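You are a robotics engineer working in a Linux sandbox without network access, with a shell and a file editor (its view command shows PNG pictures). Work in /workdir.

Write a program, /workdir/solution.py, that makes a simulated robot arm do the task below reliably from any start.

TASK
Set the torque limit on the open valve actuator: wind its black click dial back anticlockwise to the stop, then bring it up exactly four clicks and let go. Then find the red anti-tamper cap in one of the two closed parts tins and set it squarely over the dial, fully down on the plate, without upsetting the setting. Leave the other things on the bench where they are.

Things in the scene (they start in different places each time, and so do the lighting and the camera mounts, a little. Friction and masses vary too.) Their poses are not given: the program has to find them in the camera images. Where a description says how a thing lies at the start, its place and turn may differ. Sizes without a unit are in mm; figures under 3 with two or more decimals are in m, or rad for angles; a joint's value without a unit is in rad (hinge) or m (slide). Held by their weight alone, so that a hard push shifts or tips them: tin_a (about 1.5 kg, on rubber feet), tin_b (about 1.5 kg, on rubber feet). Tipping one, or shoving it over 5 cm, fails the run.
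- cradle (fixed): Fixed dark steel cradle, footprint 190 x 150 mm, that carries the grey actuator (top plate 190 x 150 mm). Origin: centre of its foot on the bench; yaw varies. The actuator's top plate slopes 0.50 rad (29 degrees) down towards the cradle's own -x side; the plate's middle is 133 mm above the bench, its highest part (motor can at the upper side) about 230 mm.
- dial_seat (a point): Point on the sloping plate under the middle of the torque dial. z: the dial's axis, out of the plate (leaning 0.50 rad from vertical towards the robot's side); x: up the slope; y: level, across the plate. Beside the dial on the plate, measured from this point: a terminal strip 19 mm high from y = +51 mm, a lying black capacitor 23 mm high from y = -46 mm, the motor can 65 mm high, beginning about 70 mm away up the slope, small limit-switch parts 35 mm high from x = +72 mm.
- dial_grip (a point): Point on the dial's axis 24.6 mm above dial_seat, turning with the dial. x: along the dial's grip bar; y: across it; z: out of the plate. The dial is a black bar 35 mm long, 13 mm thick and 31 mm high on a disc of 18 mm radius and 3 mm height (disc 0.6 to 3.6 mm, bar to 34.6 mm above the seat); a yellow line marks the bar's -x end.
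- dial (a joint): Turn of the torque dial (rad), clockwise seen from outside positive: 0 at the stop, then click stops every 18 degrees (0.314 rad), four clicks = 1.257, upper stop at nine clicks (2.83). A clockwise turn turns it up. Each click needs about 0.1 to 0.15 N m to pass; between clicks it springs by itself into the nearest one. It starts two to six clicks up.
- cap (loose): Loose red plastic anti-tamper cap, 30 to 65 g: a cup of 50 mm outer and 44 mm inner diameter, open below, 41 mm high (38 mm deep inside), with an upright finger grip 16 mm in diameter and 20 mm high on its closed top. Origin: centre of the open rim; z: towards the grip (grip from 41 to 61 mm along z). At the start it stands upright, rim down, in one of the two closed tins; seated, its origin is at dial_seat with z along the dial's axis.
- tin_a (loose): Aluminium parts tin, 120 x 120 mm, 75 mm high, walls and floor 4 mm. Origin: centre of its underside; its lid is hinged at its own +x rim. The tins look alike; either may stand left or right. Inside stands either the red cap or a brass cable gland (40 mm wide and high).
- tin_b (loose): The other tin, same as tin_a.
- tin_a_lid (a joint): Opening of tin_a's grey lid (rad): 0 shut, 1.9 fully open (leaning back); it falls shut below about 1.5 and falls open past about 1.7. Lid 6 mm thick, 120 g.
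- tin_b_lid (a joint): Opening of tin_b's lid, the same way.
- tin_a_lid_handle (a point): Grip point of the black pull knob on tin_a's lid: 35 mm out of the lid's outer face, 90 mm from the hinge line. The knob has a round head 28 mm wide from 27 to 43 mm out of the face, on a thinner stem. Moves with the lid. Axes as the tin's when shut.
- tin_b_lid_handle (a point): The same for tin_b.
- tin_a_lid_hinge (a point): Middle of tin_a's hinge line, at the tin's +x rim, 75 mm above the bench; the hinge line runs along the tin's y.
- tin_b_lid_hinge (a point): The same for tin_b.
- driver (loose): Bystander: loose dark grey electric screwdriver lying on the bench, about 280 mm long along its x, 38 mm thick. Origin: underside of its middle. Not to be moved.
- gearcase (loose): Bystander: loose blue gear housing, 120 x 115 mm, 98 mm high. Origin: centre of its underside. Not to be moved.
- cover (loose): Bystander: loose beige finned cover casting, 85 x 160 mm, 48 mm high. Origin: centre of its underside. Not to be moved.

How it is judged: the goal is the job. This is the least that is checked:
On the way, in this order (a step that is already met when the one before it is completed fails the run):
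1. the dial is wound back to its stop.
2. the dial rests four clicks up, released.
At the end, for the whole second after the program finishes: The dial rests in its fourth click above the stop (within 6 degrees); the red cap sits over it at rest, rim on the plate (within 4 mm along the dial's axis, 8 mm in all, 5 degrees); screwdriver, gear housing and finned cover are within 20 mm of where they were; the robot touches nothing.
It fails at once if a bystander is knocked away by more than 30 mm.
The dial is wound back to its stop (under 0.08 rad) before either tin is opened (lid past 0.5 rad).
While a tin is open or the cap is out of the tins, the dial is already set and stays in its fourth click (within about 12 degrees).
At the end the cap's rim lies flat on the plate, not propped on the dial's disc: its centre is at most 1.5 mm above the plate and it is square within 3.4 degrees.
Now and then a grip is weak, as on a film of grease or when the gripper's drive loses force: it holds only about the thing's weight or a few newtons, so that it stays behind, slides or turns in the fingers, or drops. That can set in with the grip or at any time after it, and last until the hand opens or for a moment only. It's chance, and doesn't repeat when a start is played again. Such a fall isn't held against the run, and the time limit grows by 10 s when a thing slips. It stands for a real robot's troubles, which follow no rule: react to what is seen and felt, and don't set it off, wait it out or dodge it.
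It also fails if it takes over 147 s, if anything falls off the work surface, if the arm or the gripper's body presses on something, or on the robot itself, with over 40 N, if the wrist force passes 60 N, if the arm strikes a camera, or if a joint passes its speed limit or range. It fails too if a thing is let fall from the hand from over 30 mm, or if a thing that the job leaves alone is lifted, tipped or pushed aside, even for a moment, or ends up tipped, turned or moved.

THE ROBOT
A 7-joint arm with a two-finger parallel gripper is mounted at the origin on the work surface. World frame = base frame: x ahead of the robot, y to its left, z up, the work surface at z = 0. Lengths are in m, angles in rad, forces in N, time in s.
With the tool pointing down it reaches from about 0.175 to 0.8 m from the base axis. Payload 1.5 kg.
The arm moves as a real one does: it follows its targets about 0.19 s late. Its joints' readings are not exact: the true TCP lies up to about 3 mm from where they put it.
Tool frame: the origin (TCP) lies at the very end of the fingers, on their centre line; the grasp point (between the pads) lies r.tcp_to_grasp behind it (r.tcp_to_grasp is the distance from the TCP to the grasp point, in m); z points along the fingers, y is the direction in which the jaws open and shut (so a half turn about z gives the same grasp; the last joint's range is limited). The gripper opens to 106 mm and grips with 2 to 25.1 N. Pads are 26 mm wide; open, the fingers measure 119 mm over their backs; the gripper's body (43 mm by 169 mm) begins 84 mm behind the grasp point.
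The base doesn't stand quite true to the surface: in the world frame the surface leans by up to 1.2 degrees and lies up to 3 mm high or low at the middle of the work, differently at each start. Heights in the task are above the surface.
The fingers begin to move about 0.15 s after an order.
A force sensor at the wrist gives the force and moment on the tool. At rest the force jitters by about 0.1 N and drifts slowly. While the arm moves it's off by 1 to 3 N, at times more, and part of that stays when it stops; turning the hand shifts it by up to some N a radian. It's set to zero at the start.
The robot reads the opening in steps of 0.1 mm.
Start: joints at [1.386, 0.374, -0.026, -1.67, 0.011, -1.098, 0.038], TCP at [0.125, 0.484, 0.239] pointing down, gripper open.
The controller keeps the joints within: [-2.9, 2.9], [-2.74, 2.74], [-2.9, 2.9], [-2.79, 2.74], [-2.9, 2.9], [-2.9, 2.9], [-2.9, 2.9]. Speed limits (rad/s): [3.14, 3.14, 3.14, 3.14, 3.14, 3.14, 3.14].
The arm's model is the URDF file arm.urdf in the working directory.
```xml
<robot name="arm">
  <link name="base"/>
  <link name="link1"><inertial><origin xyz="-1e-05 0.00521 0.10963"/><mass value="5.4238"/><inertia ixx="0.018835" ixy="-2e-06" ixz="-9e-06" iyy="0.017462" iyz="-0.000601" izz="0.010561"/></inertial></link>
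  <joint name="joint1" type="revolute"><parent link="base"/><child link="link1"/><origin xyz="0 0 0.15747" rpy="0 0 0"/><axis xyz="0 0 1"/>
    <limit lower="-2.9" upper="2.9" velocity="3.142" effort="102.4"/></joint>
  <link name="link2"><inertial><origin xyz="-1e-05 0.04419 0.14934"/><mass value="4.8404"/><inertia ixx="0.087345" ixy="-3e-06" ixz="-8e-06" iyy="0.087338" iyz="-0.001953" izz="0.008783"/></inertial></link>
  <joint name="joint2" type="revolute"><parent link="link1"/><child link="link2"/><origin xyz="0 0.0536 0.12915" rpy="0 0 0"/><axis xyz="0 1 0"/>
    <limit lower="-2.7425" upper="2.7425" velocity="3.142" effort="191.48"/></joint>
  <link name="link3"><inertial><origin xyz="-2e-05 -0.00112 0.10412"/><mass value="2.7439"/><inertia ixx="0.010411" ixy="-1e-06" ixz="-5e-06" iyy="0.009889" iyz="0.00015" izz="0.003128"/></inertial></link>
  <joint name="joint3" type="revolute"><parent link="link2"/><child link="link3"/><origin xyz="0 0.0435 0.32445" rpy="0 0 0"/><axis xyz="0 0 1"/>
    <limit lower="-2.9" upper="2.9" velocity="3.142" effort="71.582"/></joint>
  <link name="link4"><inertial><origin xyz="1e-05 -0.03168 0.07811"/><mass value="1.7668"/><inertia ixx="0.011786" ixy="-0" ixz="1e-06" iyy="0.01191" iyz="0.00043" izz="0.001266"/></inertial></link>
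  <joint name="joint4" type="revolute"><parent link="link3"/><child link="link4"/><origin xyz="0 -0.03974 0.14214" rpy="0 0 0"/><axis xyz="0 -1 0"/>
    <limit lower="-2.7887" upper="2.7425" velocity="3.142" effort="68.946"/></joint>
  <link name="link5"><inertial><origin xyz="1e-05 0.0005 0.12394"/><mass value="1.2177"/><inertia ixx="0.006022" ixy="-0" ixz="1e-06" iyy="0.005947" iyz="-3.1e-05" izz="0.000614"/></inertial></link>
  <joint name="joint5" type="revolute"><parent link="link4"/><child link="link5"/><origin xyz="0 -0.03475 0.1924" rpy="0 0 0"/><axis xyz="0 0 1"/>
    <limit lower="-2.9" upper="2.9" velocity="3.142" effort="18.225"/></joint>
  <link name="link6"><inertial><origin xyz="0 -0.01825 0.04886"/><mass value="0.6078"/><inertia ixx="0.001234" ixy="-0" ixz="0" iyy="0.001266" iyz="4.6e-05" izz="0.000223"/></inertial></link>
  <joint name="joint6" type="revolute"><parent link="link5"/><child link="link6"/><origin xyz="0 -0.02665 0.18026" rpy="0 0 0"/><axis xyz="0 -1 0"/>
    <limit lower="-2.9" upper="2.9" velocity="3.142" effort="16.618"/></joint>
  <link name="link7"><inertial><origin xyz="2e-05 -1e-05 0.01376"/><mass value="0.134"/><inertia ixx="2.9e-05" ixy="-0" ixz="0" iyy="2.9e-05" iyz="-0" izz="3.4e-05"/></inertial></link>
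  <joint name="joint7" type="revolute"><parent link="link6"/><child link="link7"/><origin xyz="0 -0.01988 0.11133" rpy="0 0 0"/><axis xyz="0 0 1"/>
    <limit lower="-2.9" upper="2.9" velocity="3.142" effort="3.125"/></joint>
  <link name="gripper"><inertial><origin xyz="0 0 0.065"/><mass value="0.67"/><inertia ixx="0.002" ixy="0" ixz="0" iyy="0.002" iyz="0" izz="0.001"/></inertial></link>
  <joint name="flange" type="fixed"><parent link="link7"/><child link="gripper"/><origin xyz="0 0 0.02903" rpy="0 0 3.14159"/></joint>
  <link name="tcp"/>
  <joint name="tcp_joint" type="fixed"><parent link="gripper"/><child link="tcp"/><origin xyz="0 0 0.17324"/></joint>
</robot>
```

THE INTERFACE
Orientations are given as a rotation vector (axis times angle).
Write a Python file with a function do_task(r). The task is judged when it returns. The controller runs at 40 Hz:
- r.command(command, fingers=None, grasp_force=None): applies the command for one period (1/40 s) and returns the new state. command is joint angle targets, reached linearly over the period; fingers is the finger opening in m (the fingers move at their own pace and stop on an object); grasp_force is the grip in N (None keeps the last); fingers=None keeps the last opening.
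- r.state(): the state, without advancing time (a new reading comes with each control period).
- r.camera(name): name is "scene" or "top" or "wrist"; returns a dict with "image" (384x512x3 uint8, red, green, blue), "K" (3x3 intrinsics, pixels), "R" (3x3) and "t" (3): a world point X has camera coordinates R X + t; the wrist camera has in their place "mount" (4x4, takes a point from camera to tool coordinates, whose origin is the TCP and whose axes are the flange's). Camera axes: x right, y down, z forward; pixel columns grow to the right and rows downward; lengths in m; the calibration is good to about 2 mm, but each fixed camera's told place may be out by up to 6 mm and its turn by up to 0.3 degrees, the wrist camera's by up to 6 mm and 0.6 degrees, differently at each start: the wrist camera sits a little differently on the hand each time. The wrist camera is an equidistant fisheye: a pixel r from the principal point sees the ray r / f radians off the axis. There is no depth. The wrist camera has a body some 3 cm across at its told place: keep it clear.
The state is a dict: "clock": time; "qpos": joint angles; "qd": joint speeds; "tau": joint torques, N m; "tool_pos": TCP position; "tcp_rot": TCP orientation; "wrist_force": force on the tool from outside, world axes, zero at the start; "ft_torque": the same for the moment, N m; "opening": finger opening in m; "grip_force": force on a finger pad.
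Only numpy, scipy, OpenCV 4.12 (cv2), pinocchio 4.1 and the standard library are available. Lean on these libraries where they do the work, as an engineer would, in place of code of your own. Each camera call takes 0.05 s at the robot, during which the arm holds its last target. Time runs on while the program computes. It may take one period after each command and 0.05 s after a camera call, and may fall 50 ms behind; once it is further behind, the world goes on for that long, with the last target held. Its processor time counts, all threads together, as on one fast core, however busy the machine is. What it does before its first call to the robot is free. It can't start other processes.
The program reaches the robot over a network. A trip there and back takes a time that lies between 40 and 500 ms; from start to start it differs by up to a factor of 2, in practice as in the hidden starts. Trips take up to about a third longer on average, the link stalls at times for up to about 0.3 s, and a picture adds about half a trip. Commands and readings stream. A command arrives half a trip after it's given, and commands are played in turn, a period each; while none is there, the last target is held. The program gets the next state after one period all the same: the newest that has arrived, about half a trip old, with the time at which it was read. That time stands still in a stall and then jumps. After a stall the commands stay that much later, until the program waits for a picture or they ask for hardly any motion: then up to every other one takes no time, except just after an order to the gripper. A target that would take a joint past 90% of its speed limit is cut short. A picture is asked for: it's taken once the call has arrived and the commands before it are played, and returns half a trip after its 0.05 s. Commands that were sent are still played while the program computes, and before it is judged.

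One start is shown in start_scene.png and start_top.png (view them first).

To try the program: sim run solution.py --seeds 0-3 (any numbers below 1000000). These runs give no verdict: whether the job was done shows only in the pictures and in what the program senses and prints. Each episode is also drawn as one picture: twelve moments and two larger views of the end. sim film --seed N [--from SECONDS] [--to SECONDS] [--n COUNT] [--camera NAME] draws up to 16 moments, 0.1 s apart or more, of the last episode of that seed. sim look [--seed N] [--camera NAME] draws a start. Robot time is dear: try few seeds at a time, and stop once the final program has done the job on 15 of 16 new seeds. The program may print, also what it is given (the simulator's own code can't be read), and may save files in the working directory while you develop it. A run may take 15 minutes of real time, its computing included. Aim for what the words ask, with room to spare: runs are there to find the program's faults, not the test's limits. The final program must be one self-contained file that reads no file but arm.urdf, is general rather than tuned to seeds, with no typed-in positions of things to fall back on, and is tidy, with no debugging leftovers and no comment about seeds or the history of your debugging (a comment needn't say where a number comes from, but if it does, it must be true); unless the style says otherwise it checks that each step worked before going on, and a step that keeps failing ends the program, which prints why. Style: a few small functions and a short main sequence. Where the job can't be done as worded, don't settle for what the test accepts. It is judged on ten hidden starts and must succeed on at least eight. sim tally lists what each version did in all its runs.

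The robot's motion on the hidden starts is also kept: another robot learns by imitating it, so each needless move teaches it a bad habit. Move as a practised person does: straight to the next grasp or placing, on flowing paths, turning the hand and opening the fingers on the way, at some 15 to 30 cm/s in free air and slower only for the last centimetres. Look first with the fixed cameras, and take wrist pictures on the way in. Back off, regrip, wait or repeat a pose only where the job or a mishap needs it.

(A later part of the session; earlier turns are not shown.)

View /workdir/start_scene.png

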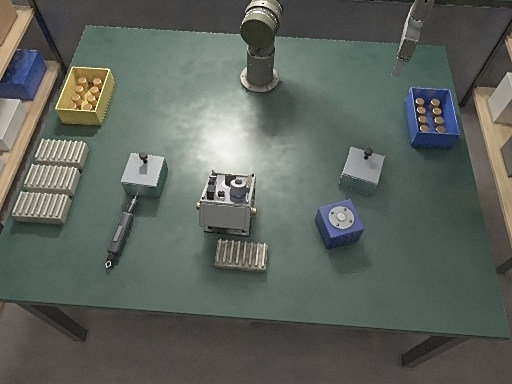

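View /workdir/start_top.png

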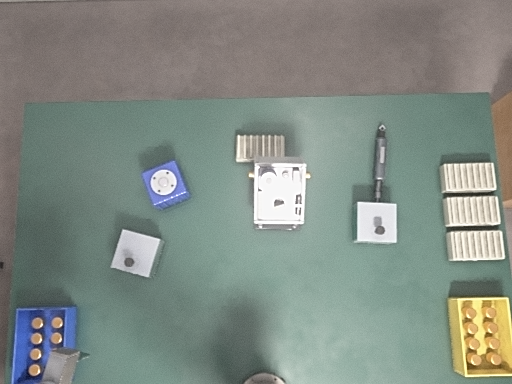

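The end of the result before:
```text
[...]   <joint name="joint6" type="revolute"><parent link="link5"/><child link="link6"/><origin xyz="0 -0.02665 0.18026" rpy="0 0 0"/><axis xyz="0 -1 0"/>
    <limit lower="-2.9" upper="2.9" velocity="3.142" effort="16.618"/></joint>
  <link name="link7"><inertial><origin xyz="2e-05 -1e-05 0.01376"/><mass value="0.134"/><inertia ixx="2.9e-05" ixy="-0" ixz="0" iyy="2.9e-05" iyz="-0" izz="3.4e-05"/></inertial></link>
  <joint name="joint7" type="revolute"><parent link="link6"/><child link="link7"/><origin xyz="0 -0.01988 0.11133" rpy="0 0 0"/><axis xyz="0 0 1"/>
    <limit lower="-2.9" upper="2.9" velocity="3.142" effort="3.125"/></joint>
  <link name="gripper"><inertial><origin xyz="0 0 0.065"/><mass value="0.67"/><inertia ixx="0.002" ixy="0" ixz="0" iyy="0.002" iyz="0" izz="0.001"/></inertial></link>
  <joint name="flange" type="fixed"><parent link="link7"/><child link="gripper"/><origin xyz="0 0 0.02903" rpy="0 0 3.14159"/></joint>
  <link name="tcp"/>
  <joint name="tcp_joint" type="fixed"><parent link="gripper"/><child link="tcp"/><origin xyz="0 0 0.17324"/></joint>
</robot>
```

```bash
cd /workdir; for s in 0 1 2 3; do for c in scene top wrist; do sim look --seed $s --camera $c; done; done; ls pics; sim tally
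```

```text
picture: /workdir/pics/look_1.png
picture: /workdir/pics/look_2.png
picture: /workdir/pics/look_3.png
picture: /workdir/pics/look_4.png
picture: /workdir/pics/look_5.png
picture: /workdir/pics/look_6.png
picture: /workdir/pics/look_7.png
picture: /workdir/pics/look_8.png
picture: /workdir/pics/look_9.png
picture: /workdir/pics/look_10.png
picture: /workdir/pics/look_11.png
picture: /workdir/pics/look_12.png
look_1.png
look_10.png
look_11.png
look_12.png
look_2.png
look_3.png
look_4.png
look_5.png
look_6.png
look_7.png
look_8.png
look_9.png
no runs yet
```

```bash
cd /workdir; python3 -c "
import cv2,numpy as np
I=[cv2.imread(f'pics/look_{i}.png') for i in range(1,13)]
print([i.shape for i in I])
cv2.imwrite('m.png',np.vstack([np.hstack(I[3*k:3*k+3]) for k in range(4)]))"
```

View /workdir/m.png

```text
[(384, 512, 3), (384, 512, 3), (384, 512, 3), (384, 512, 3), (384, 512, 3), (384, 512, 3), (384, 512, 3), (384, 512, 3), (384, 512, 3), (384, 512, 3), (384, 512, 3), (384, 512, 3)]
```

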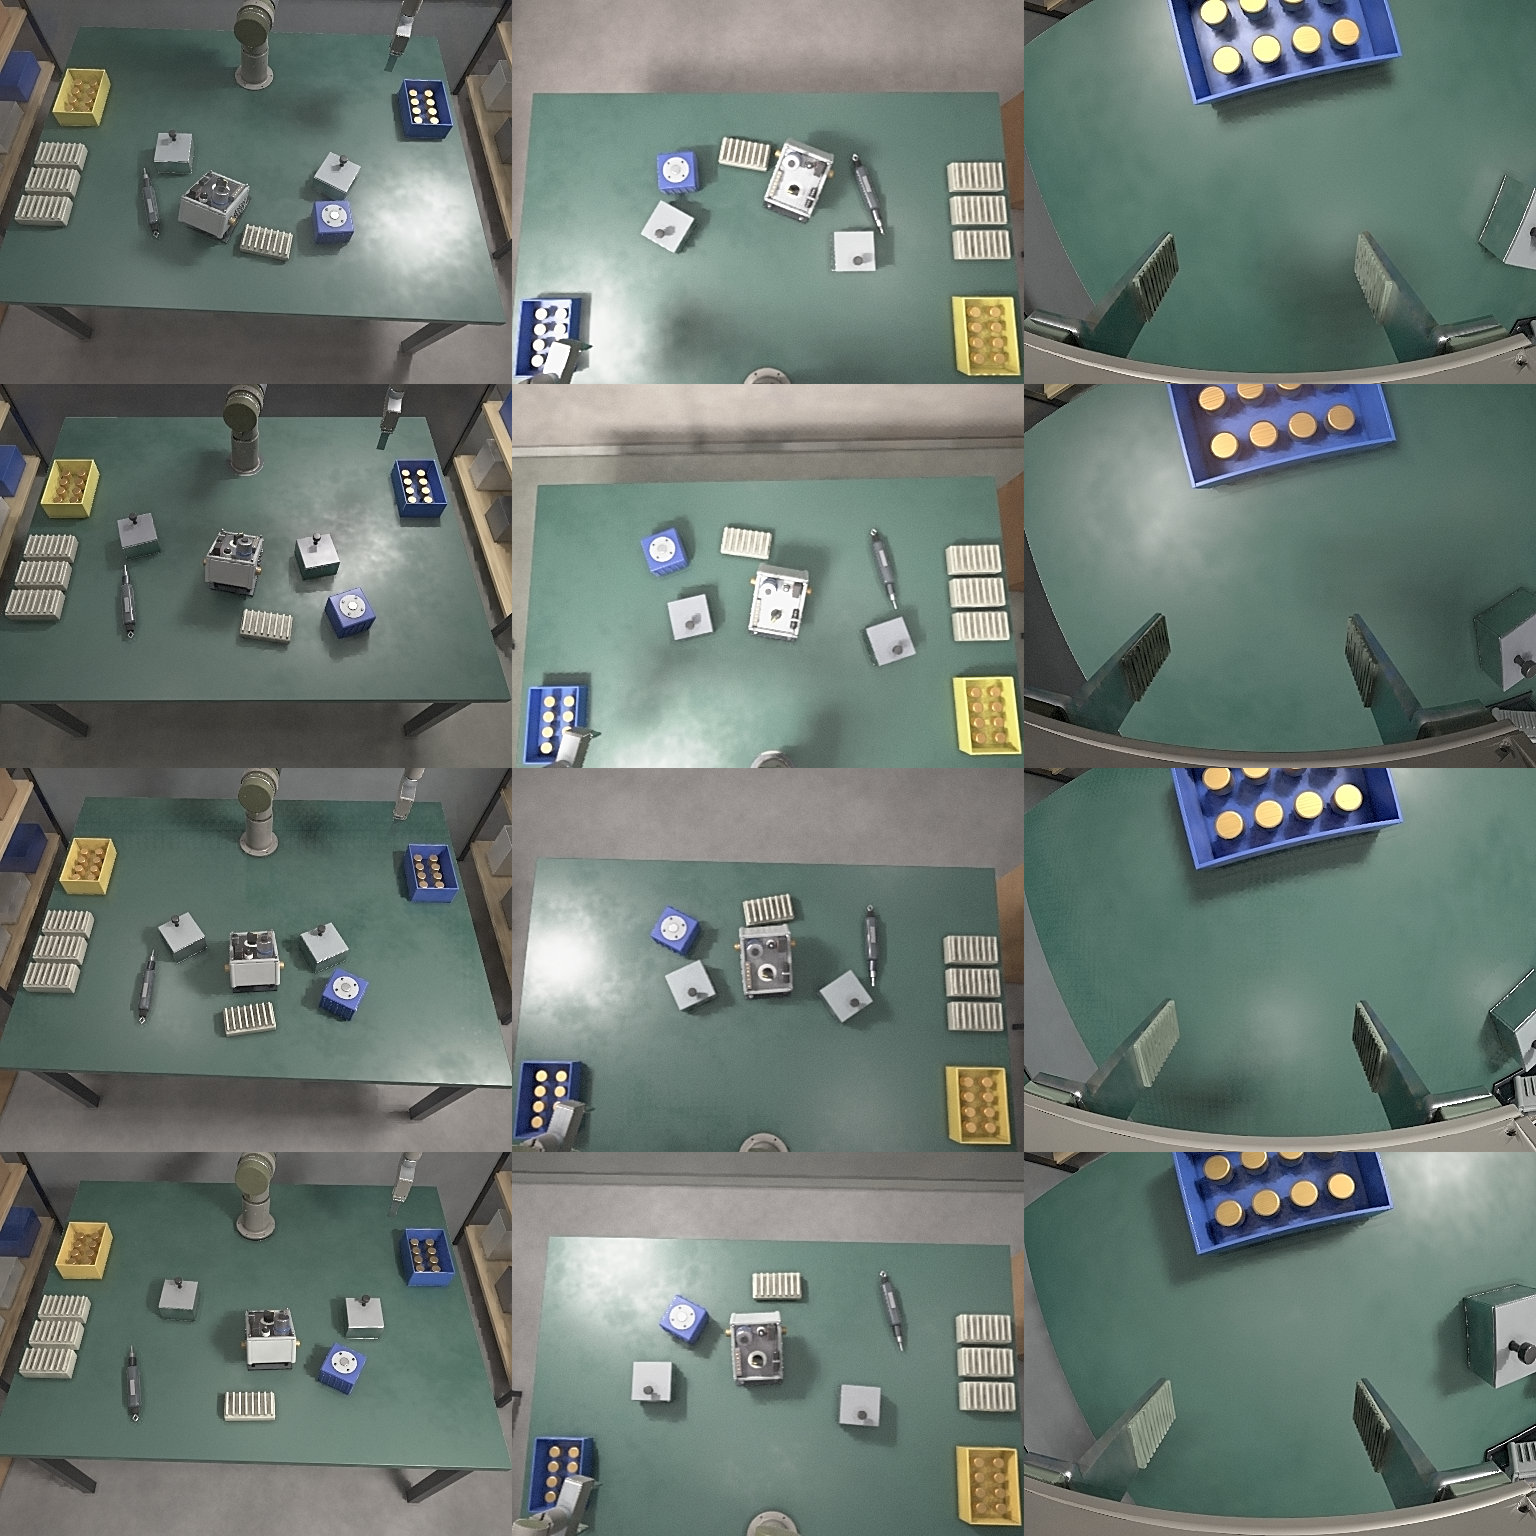

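```bash
cd /workdir; mkdir -p data dev; cat > dev/cap0.py <<'E'
import pickle, numpy as np, os, time
def do_task(r):
    s=r.state()
    d={'state':s,'g':r.tcp_to_grasp}
    for n in('top','scene','wrist'):
        d[n]=r.camera(n); print(n,r.state()['clock'])
    k=len([f for f in os.listdir('data') if f.startswith('s0_')])
    import hashlib
    h=hashlib.md5(d['top']['R'].tobytes()).hexdigest()[:6]
    pickle.dump(d,open(f'data/s0_{h}.pkl','wb'))
    np.set_printoptions(precision=4,suppress=True)
    print(h,r.tcp_to_grasp)
    for n in('top','scene'): print(d[n]['K'].ravel(), -d[n]['R'].T@d[n]['t'], d[n]['R'][2])
    print(d['wrist']['K'].ravel(), d['wrist']['mount'])
E
sim run dev/cap0.py --seeds 0-1; ls data pics
```

```text
seed 0: ran (3.71 s)
  peaks (forces smoothed over 0.04 s; joint_speed as a share of its limit): {'wrist_N': 0.1, 'joint_speed': 0.0}
  printed:
    top 0.55
    scene 1.3833
    wrist 2.1667
    b42ccc 0.0115
    [459.3385   0.     252.8995   0.     459.3385 190.3353   0.       0.
       1.    ] [ 0.3671 -0.0079  1.4922] [ 0.1778  0.0086 -0.984 ]
    [433.6246   0.     252.4766   0.     433.6246 191.437    0.       0.
       1.    ] [1.3112 0.0288 1.33  ] [-0.5009 -0.005  -0.8655]
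    [297.3186   0.     257.8      0.     297.3186 192.2315   0.       0.
       1.    ] [[ 0.0002 -0.9581 -0.2863  0.0773]
     [ 1.     -0.0002  0.0015  0.0132]
     [-0.0015 -0.2863  0.9581 -0.1534]
     [ 0.      0.      0.      1.    ]]
seed 1: ran (3.23 s)
  peaks (forces smoothed over 0.04 s; joint_speed as a share of its limit): {'wrist_N': 0.08, 'joint_speed': 0.0}
  printed:
    top 0.425
    scene 1.1083
    wrist 1.7583
    360e70 0.0115
    [459.3385   0.     252.8995   0.     459.3385 190.3353   0.       0.
       1.    ] [0.3741 0.021  1.5147] [ 0.1684  0.0004 -0.9857]
    [433.6246   0.     252.4766   0.     433.6246 191.437    0.       0.
       1.    ] [1.3347 0.0236 1.277 ] [-0.5238  0.0057 -0.8518]
    [297.3186   0.     257.8      0.     297.3186 192.2315   0.       0.
       1.    ] [[ 0.0002 -0.9581 -0.2863  0.0773]
     [ 1.     -0.0002  0.0015  0.0132]
     [-0.0015 -0.2863  0.9581 -0.1533]
     [ 0.      0.      0.      1.    ]]
2 run
data:
s0_360e70.pkl
s0_b42ccc.pkl

pics:
look_1.png
look_10.png
look_11.png
look_12.png
look_2.png
look_3.png
look_4.png
look_5.png
look_6.png
look_7.png
look_8.png
look_9.png
```

```bash
cd /workdir; for s in 4 5 6 7 8 9 10 11; do sim look --seed $s --camera top; done >/dev/null; python3 -c "
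import cv2,numpy as np
I=[cv2.imread(f'pics/look_{i}.png') for i in [2,5,8,11]+list(range(13,21))]
I=[cv2.resize(i[100:320,90:430],None,fx=2,fy=2,interpolation=cv2.INTER_CUBIC) for i in I]
cv2.imwrite('m.png',np.vstack([np.hstack(I[3*k:3*k+3]) for k in range(4)]))
I=[cv2.imread(f'pics/look_{i}.png') for i in [2,5,8,11]]
I=[cv2.resize(i[130:270,200:340],None,fx=6,fy=6,interpolation=cv2.INTER_CUBIC) for i in I]
cv2.imwrite('m2.png',np.vstack([np.hstack(I[2*k:2*k+2]) for k in range(2)]))"
```

View /workdir/m.png

View /workdir/m2.png

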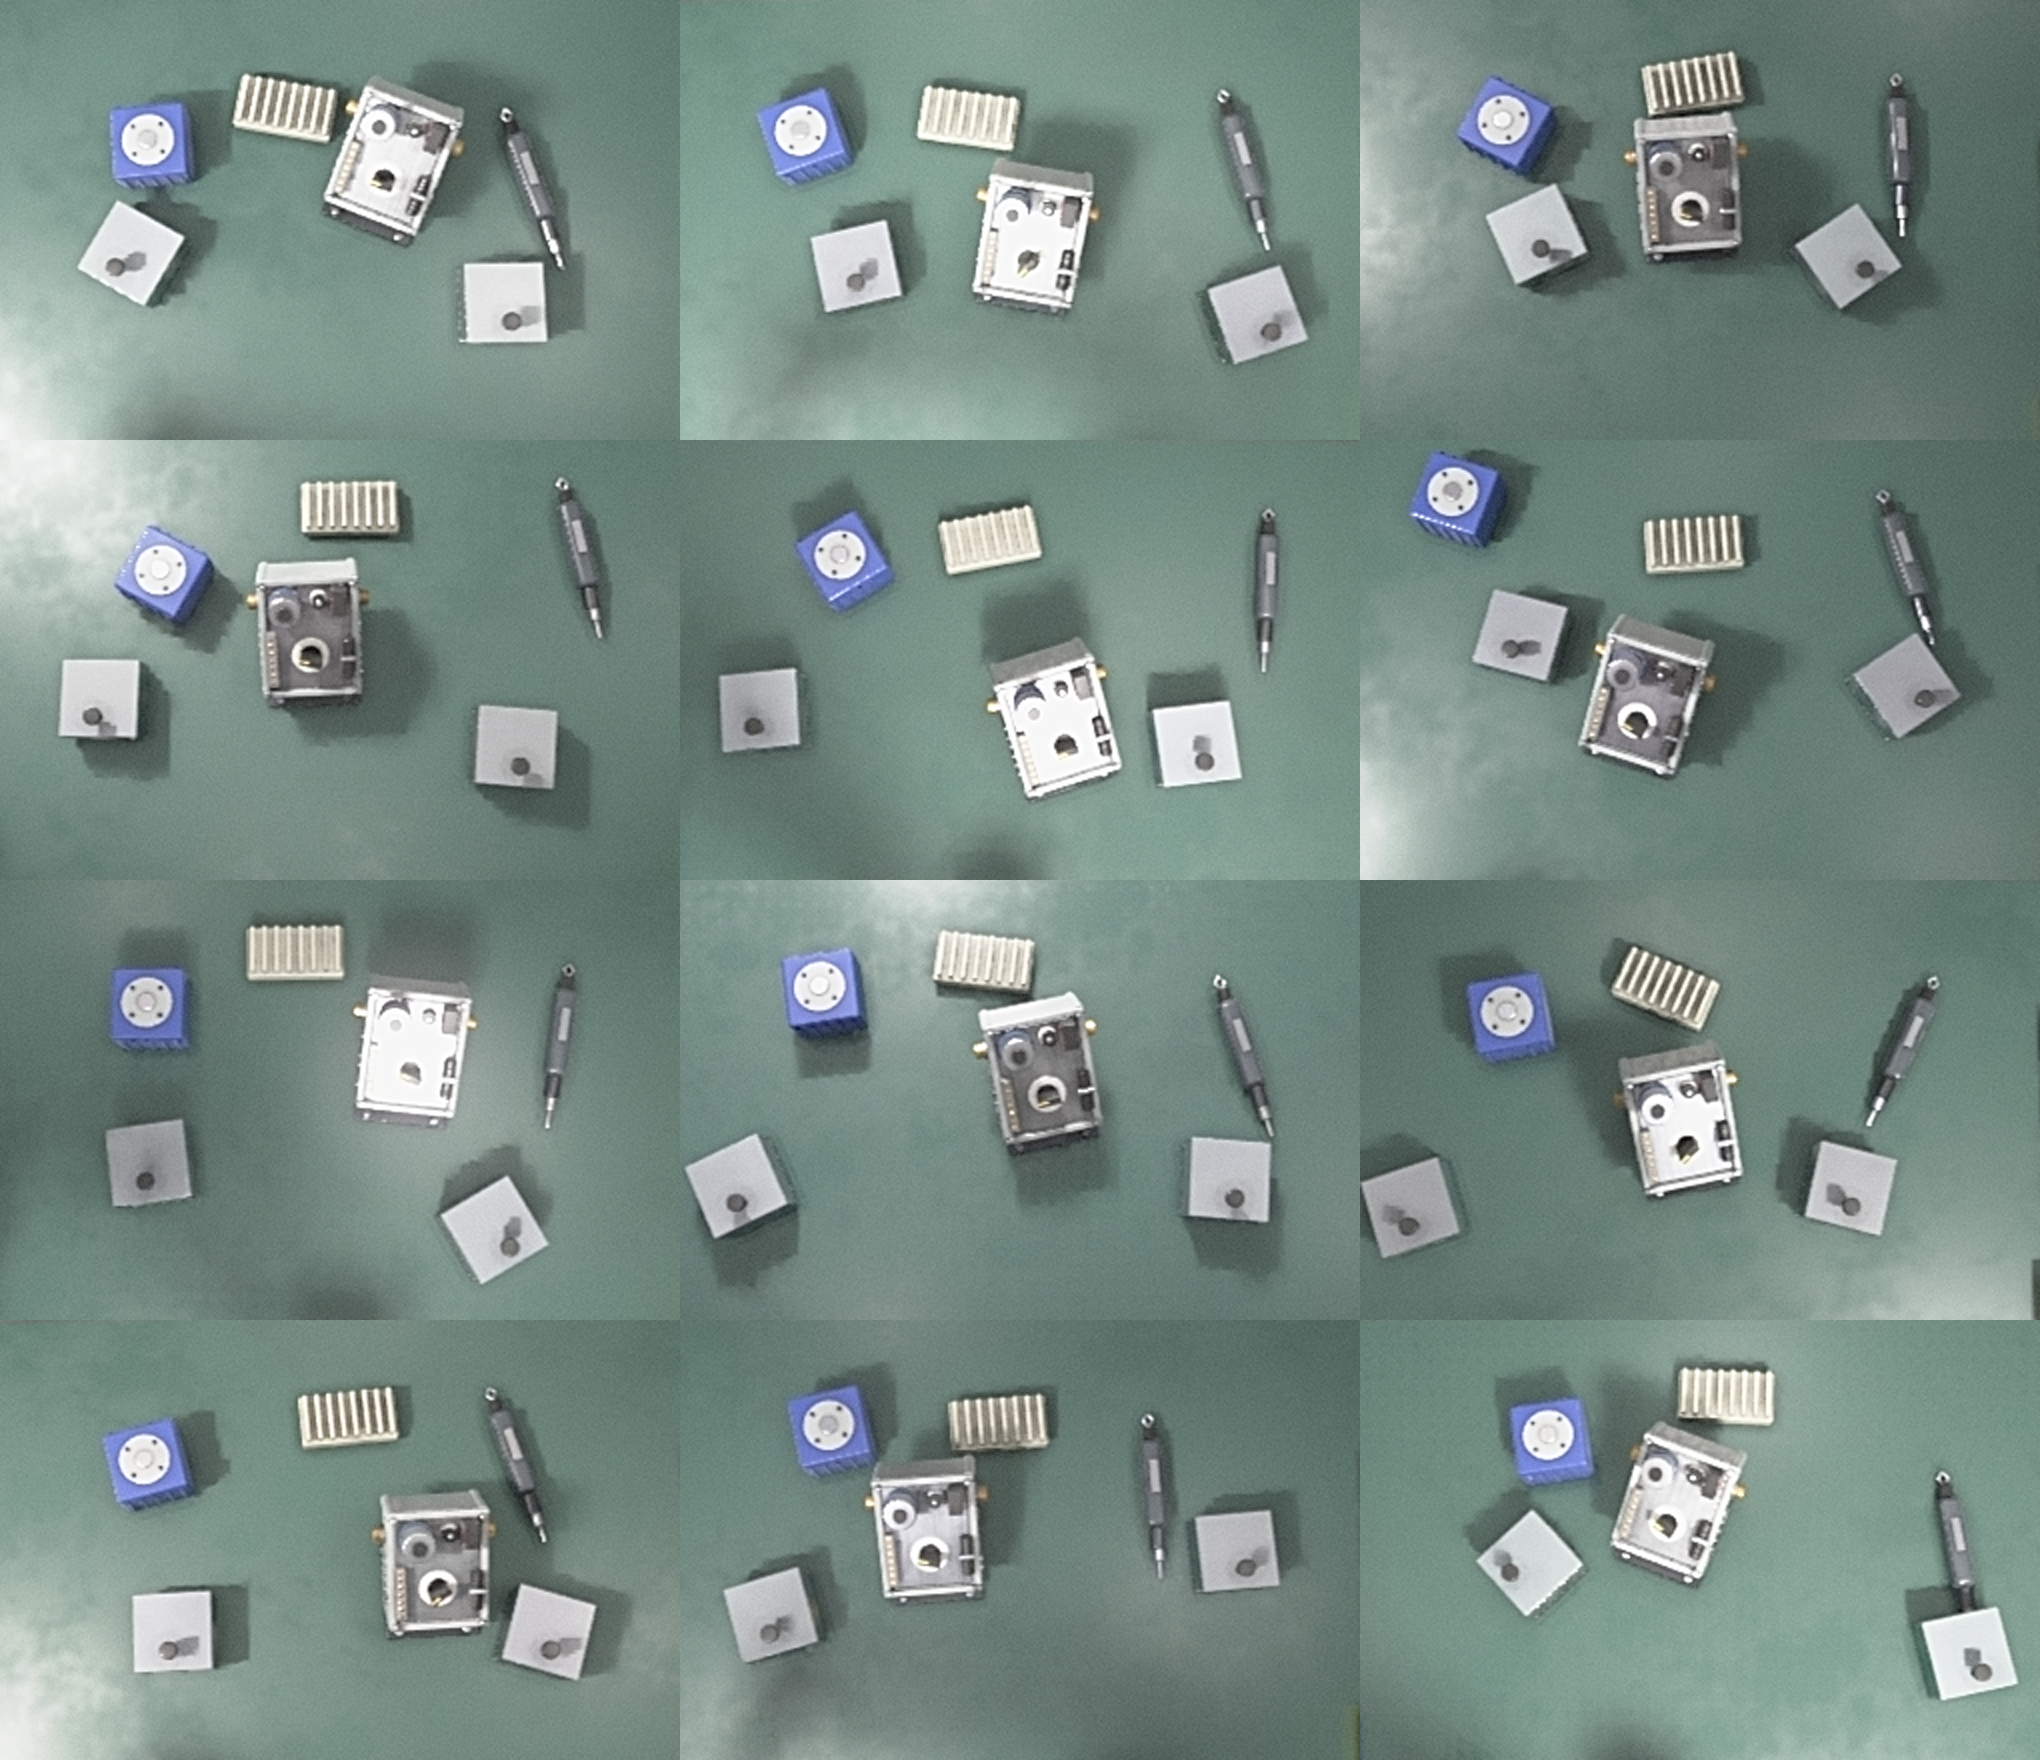

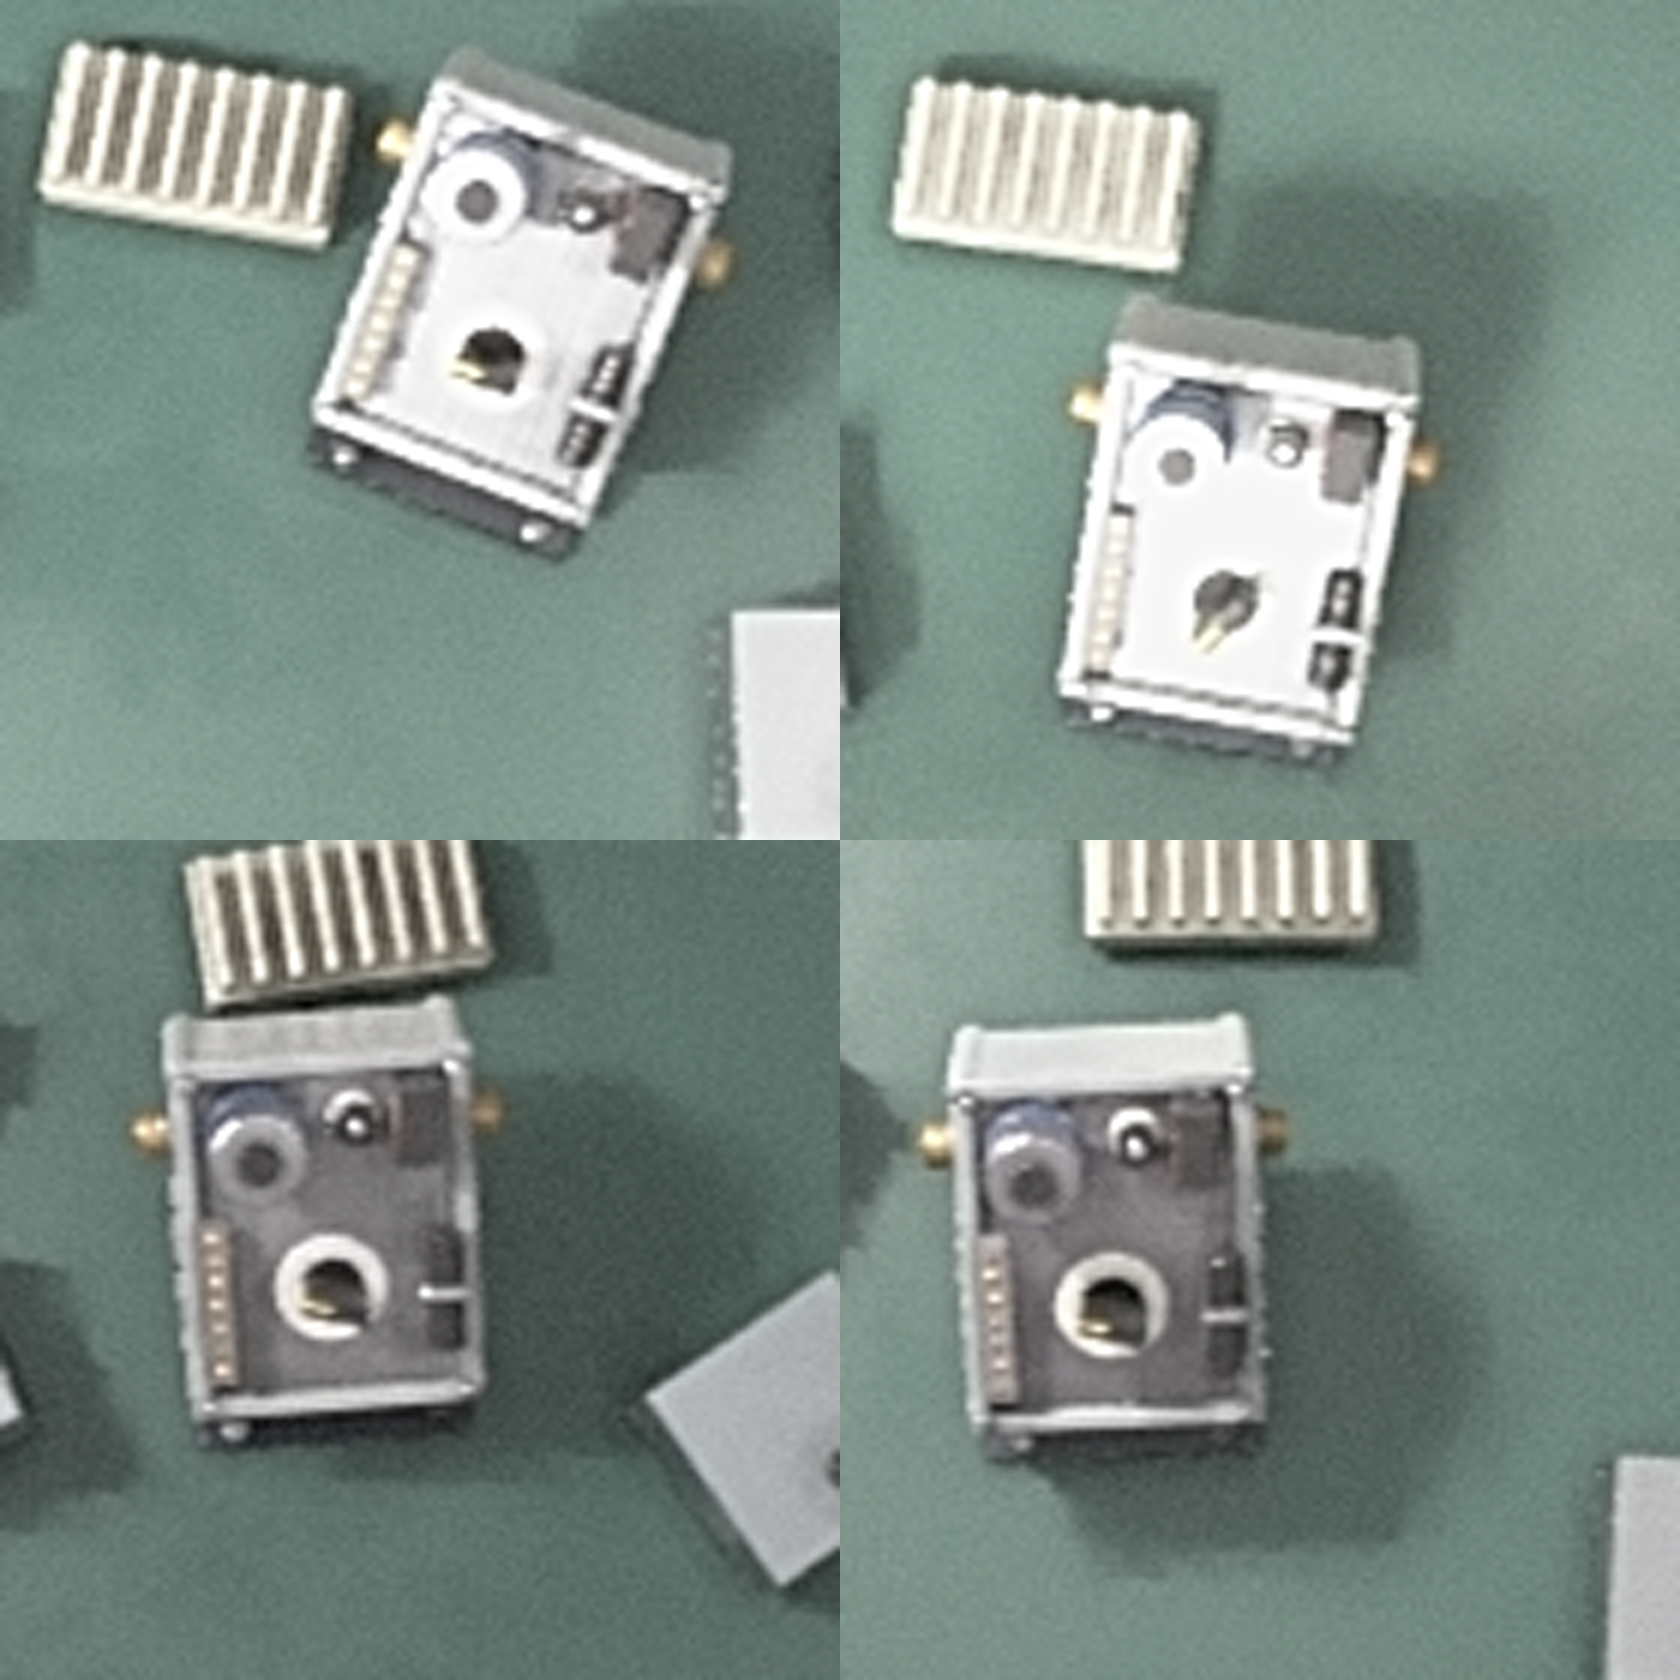

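```bash
cd /workdir; sed -i 's/^    for n in(.top.,.scene.): print.*//; s/^    print(d\[.wrist.\].*//' dev/cap0.py; sim run dev/cap0.py --seeds 2-11 | grep -v peaks | tr '\n' ' '; python3 -c "
import cv2,numpy as np
I=[cv2.imread(f'pics/look_{i}.png') for i in [3,6,9,12]]
I=[cv2.resize(i[200:384],None,fx=3,fy=3,interpolation=cv2.INTER_CUBIC) for i in I]
cv2.imwrite('m.png',np.vstack(I))"
```

View /workdir/m.png

```text
seed 2: ran (2.73 s)   printed:     top 0.325     scene 0.8083     wrist 1.275     1c722a 0.0115 seed 3: ran (3.55 s)   printed:     top 0.5333     scene 1.2583     wrist 2.0     baad95 0.0115 seed 4: ran (2.96 s)   printed:     top 0.375     scene 0.8583     wrist 1.425     f9c0ac 0.0115 seed 5: ran (3.73 s)   printed:     top 0.575     scene 1.425     wrist 2.1833     a7cf47 0.0115 seed 6: ran (3.61 s)   printed:     top 0.4417     scene 1.3833     wrist 2.0917     ac56b5 0.0115 seed 7: ran (3.11 s)   printed:     top 0.5     scene 1.0667     wrist 1.6417     f79e26 0.0115 seed 8: ran (3.56 s)   printed:     top 0.5417     scene 1.325     wrist 2.0417     42f917 0.0115 seed 9: ran (3.72 s)   printed:     top 0.6167     scene 1.4     wrist 2.1417     cef48a 0.0115 seed 10: ran (3.52 s)   printed:     top 0.475     scene 1.2667     wrist 1.9833     5ad226 0.0115 seed 11: ran (3.33 s)   printed:     top 0.5     scene 1.2083     wrist 1.8333     f91e4b 0.0115 10 run
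```

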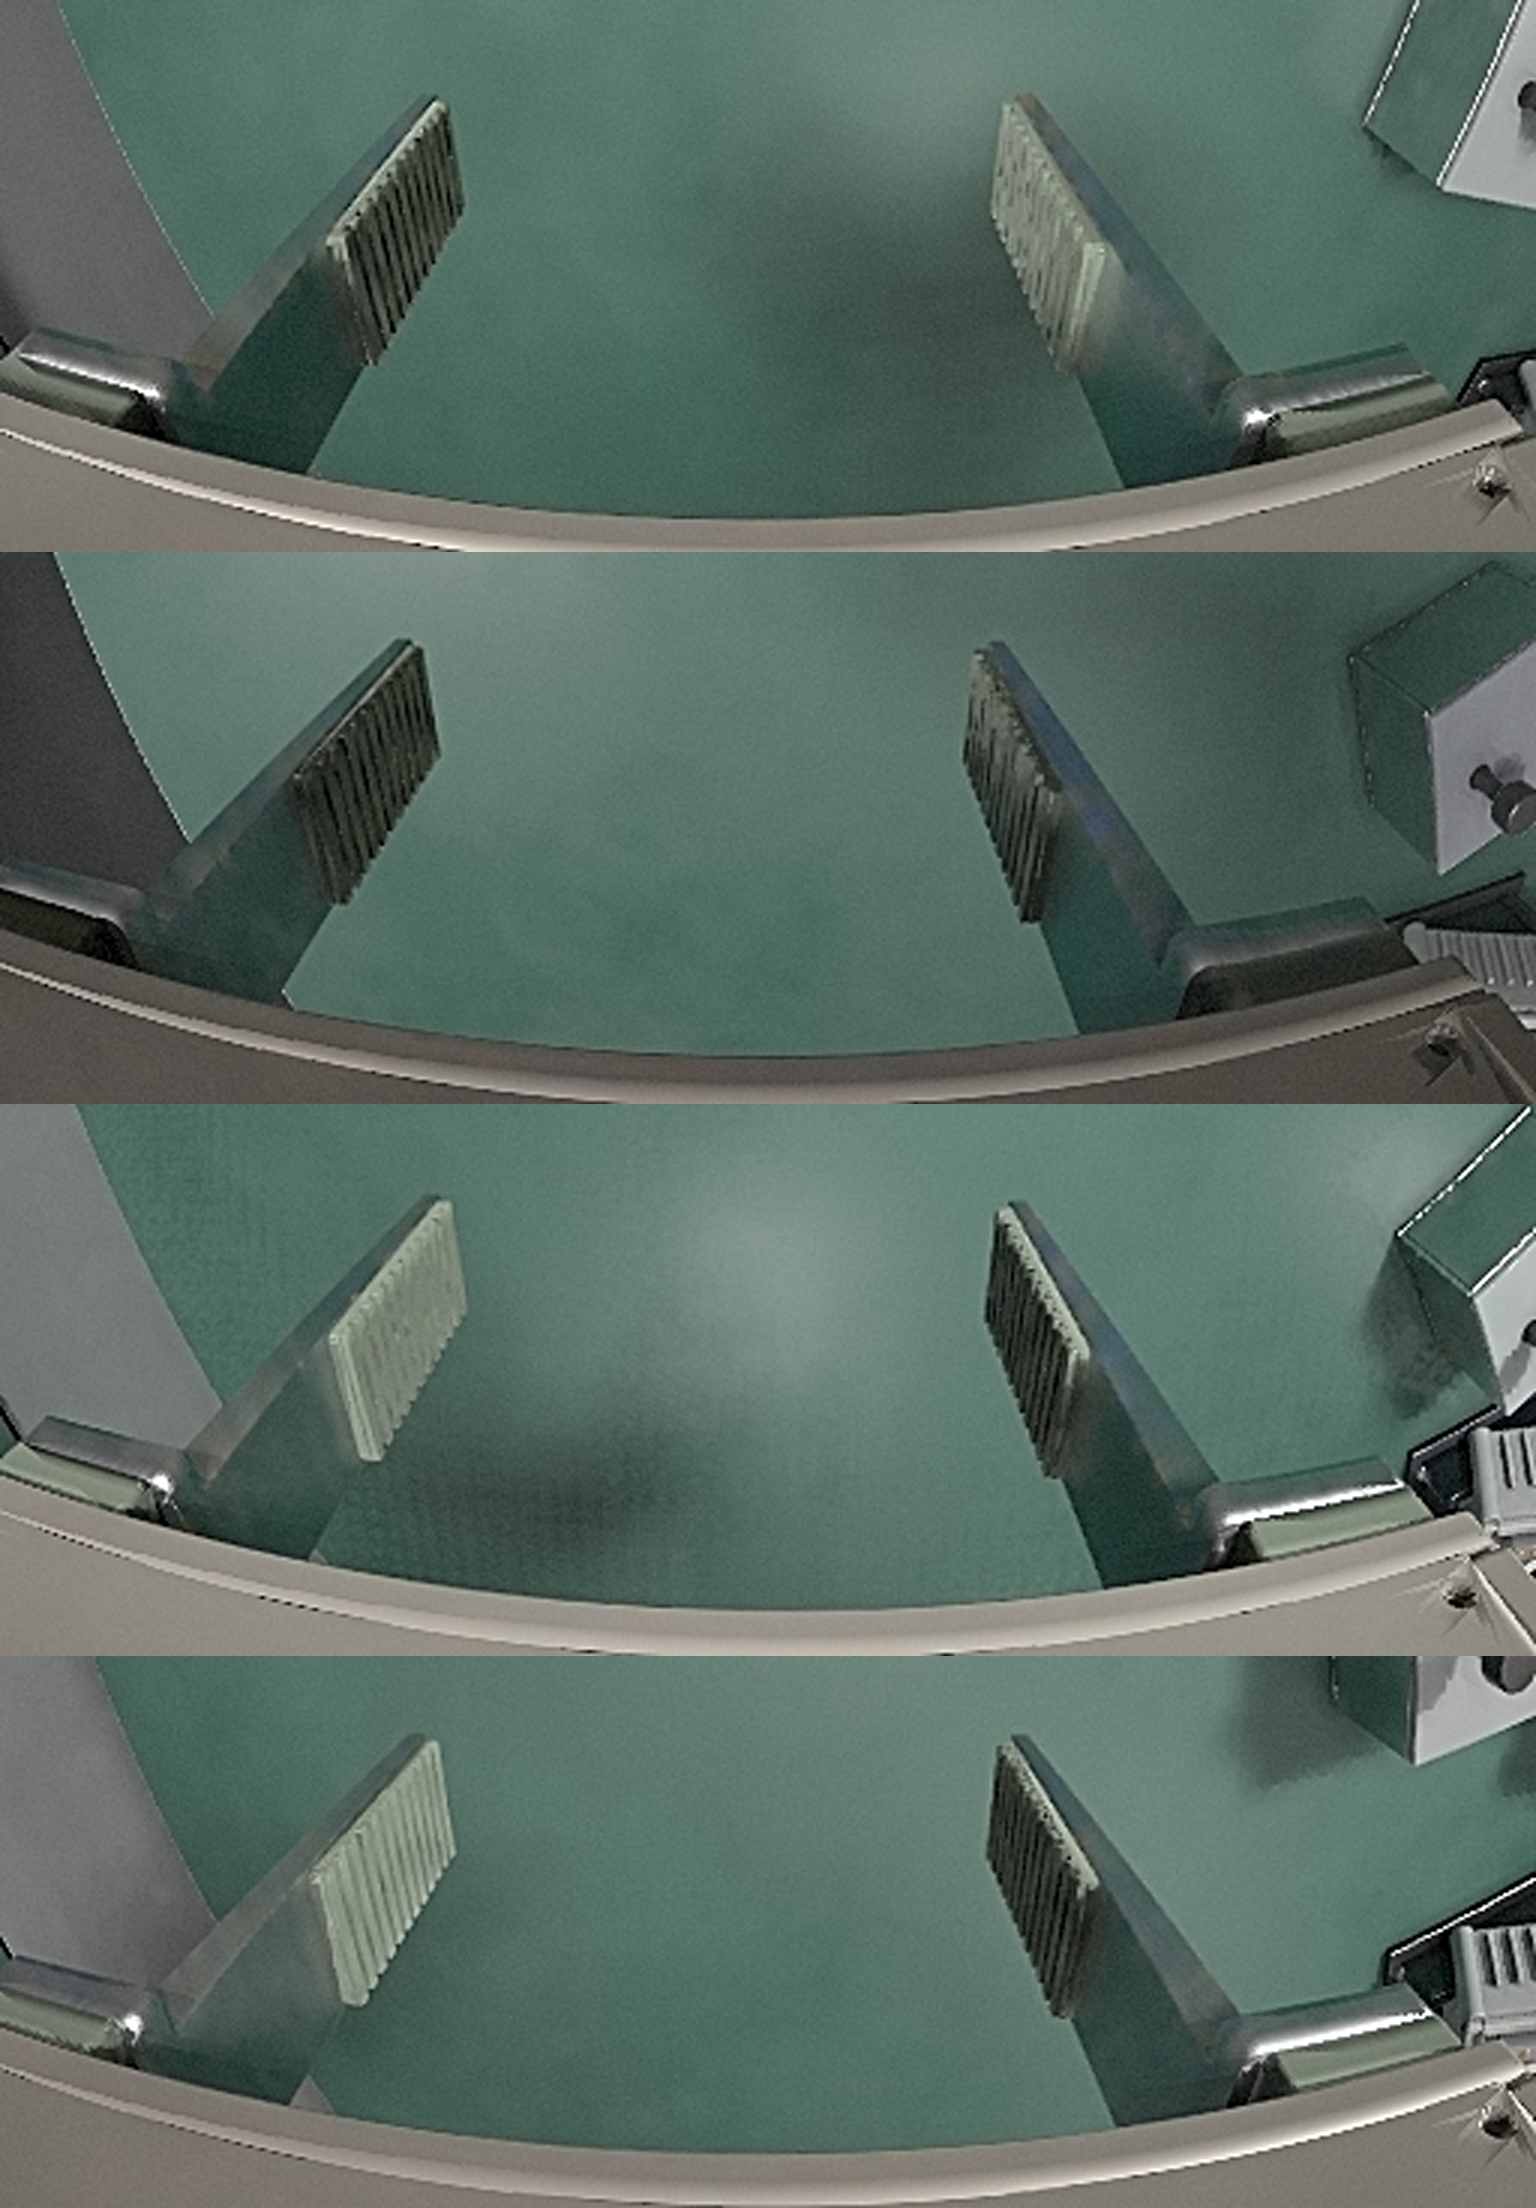

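```bash
cd /workdir; i=0; for h in b42ccc 360e70 1c722a baad95 f9c0ac a7cf47 ac56b5 f79e26 42f917 cef48a 5ad226 f91e4b; do mv data/s0_$h.pkl data/start_$i.pkl; i=$((i+1)); done
cat > dev/top0.py <<'E'
import pickle,cv2,numpy as np,time
PX=0.003
def rect(cam,z):
    A=np.array([[0,PX,0.15],[PX,0,-0.75],[0,0,z]])  # (col,row,1)->world
    H=cam['K']@(cam['R']@A+np.outer(cam['t'],[0,0,1]))
    return cv2.warpPerspective(cam['image'],H,(500,260),flags=cv2.INTER_LINEAR|cv2.WARP_INVERSE_MAP),A
def grey(im):
    f=cv2.GaussianBlur(im.astype(np.float32),(0,0),0.7)
    g=(f[...,1]-f[...,0])/(f[...,1]+20)
    return np.clip(1-(np.abs(g)-0.03)/0.08,0,1)
def box(cam,z,hx,hy,yaws,n):
    im,A=rect(cam,z); m=grey(im)
    u,v=np.meshgrid(*[np.arange(-50,51)*PX]*2)
    best=np.full(m.shape,-9.);by=best*0
    for a in yaws:
        x=v*np.cos(a)+u*np.sin(a);y=-v*np.sin(a)+u*np.cos(a)
        d=np.maximum(abs(x)-hx,abs(y)-hy)
        i=(d<0)*1.;o=((d>0.003)&(d<0.018))*1.
        s=cv2.filter2D(m,-1,(i/i.sum()-o/o.sum()).astype(np.float32))
        by[s>best]=a;best=np.maximum(best,s)
    out=[]
    for k in range(n):
        r,c=np.unravel_index(best.argmax(),best.shape)
        out.append((*(A@[c,r,1])[:2],by[r,c],best[r,c])); cv2.circle(best,(int(c),int(r)),35,-9,-1)
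    return np.array(out),m
if __name__=='__main__':
  np.set_printoptions(precision=3,suppress=True,linewidth=200)
  M=[]
  for s in range(12):
    d=pickle.load(open(f'data/start_{s}.pkl','rb'));t=time.time()
    a,_=box(d['top'],0.13,0.105,0.08,np.radians(np.arange(-30,31,3)),2)
    b,m=box(d['top'],0.081,0.06,0.06,np.radians(np.arange(-45,45,4)),4)
    print(s,a.ravel(),b.ravel(),round(time.time()-t,2));M.append(m)
  cv2.imwrite('m.png',np.vstack([np.hstack(M[3*k:3*k+3]) for k in range(4)])*255)
E
python3 dev/top0.py
```

View /workdir/m.png

```text
0 [ 0.645 -0.096 -0.367  0.803  0.609 -0.624  0.     0.626] [ 0.513  0.306 -0.506  0.932  0.432 -0.264  0.052  0.846  0.741  0.087 -0.227  0.591  0.228  0.648  0.122  0.529] 0.27
1 [ 0.525 -0.015 -0.157  0.882  0.603 -0.615  0.     0.618] [ 0.492  0.258  0.192  0.964  0.405 -0.363  0.332  0.958  0.738  0.096 -0.157  0.588  0.483  0.012 -0.157  0.51 ] 0.3
2 [0.606 0.003 0.052 0.714 0.714 0.003 0.    0.63 ] [ 0.51  -0.249  0.611  0.955  0.54   0.24   0.471  0.852  0.726  0.3   -0.506  0.58   0.564 -0.021  0.052  0.523] 0.3
3 [ 0.576  0.054  0.105  0.787  0.606 -0.63   0.     0.615] [ 0.411 -0.267 -0.017  0.955  0.471  0.381  0.052  0.92   0.792 -0.021  0.122  0.596  0.528  0.033  0.052  0.52 ] 0.3
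4 [ 0.468 -0.051  0.314  0.889  0.597 -0.63   0.     0.669] [ 0.435 -0.273  0.122  0.967  0.48   0.411  0.122  0.96   0.759  0.036  0.192  0.606  0.726  0.291  0.471  0.554] 0.29
5 [ 0.492  0.072 -0.314  0.891  0.603 -0.621  0.     0.648] [ 0.594  0.267 -0.297  0.949  0.504 -0.333  0.611  0.926  0.747 -0.024  0.052  0.581  0.444  0.069 -0.367  0.517] 0.29
6 [ 0.507 -0.636  0.     0.629  0.612 -0.633  0.     0.581] [ 0.465  0.276  0.192  0.957  0.372 -0.258  0.541  0.817  0.795  0.072  0.052  0.613  0.465 -0.636 -0.017  0.499] 0.29
7 [ 0.594 -0.027  0.209  0.739  0.603 -0.627  0.     0.557] [ 0.411  0.438  0.471  0.963  0.444 -0.315 -0.017  0.957  0.732  0.336  0.192  0.624  0.786  0.051  0.192  0.494] 0.27
8 [ 0.525  0.006  0.209  0.888  0.606 -0.633  0.     0.67 ] [ 0.384  0.417  0.332  0.963  0.429 -0.258 -0.227  0.951  0.753  0.051 -0.367  0.607  0.648 -0.636  0.052  0.503] 0.27
9 [ 0.522 -0.15  -0.052  0.828  0.612 -0.627  0.     0.529] [ 0.417 -0.327 -0.297  0.827  0.432  0.255  0.052  0.768  0.777 -0.045  0.052  0.566  0.699  0.297  0.192  0.519] 0.28
10 [ 0.546  0.12   0.105  0.778  0.606 -0.627  0.     0.572] [ 0.531 -0.363  0.122  0.912  0.414  0.363  0.332  0.836  0.732 -0.003  0.401  0.565  0.708  0.285  0.471  0.504] 0.27
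11 [ 0.606  0.045 -0.367  0.809  0.498 -0.633  0.     0.677] [ 0.519  0.273  0.75   0.94   0.375 -0.405  0.192  0.924  0.795 -0.06  -0.157  0.616  0.555  0.045 -0.367  0.521] 0.26
[ WARN:0@3.400] global loadsave.cpp:1063 imwrite_ Unsupported depth image for selected encoder is fallbacked to CV_8U.
```

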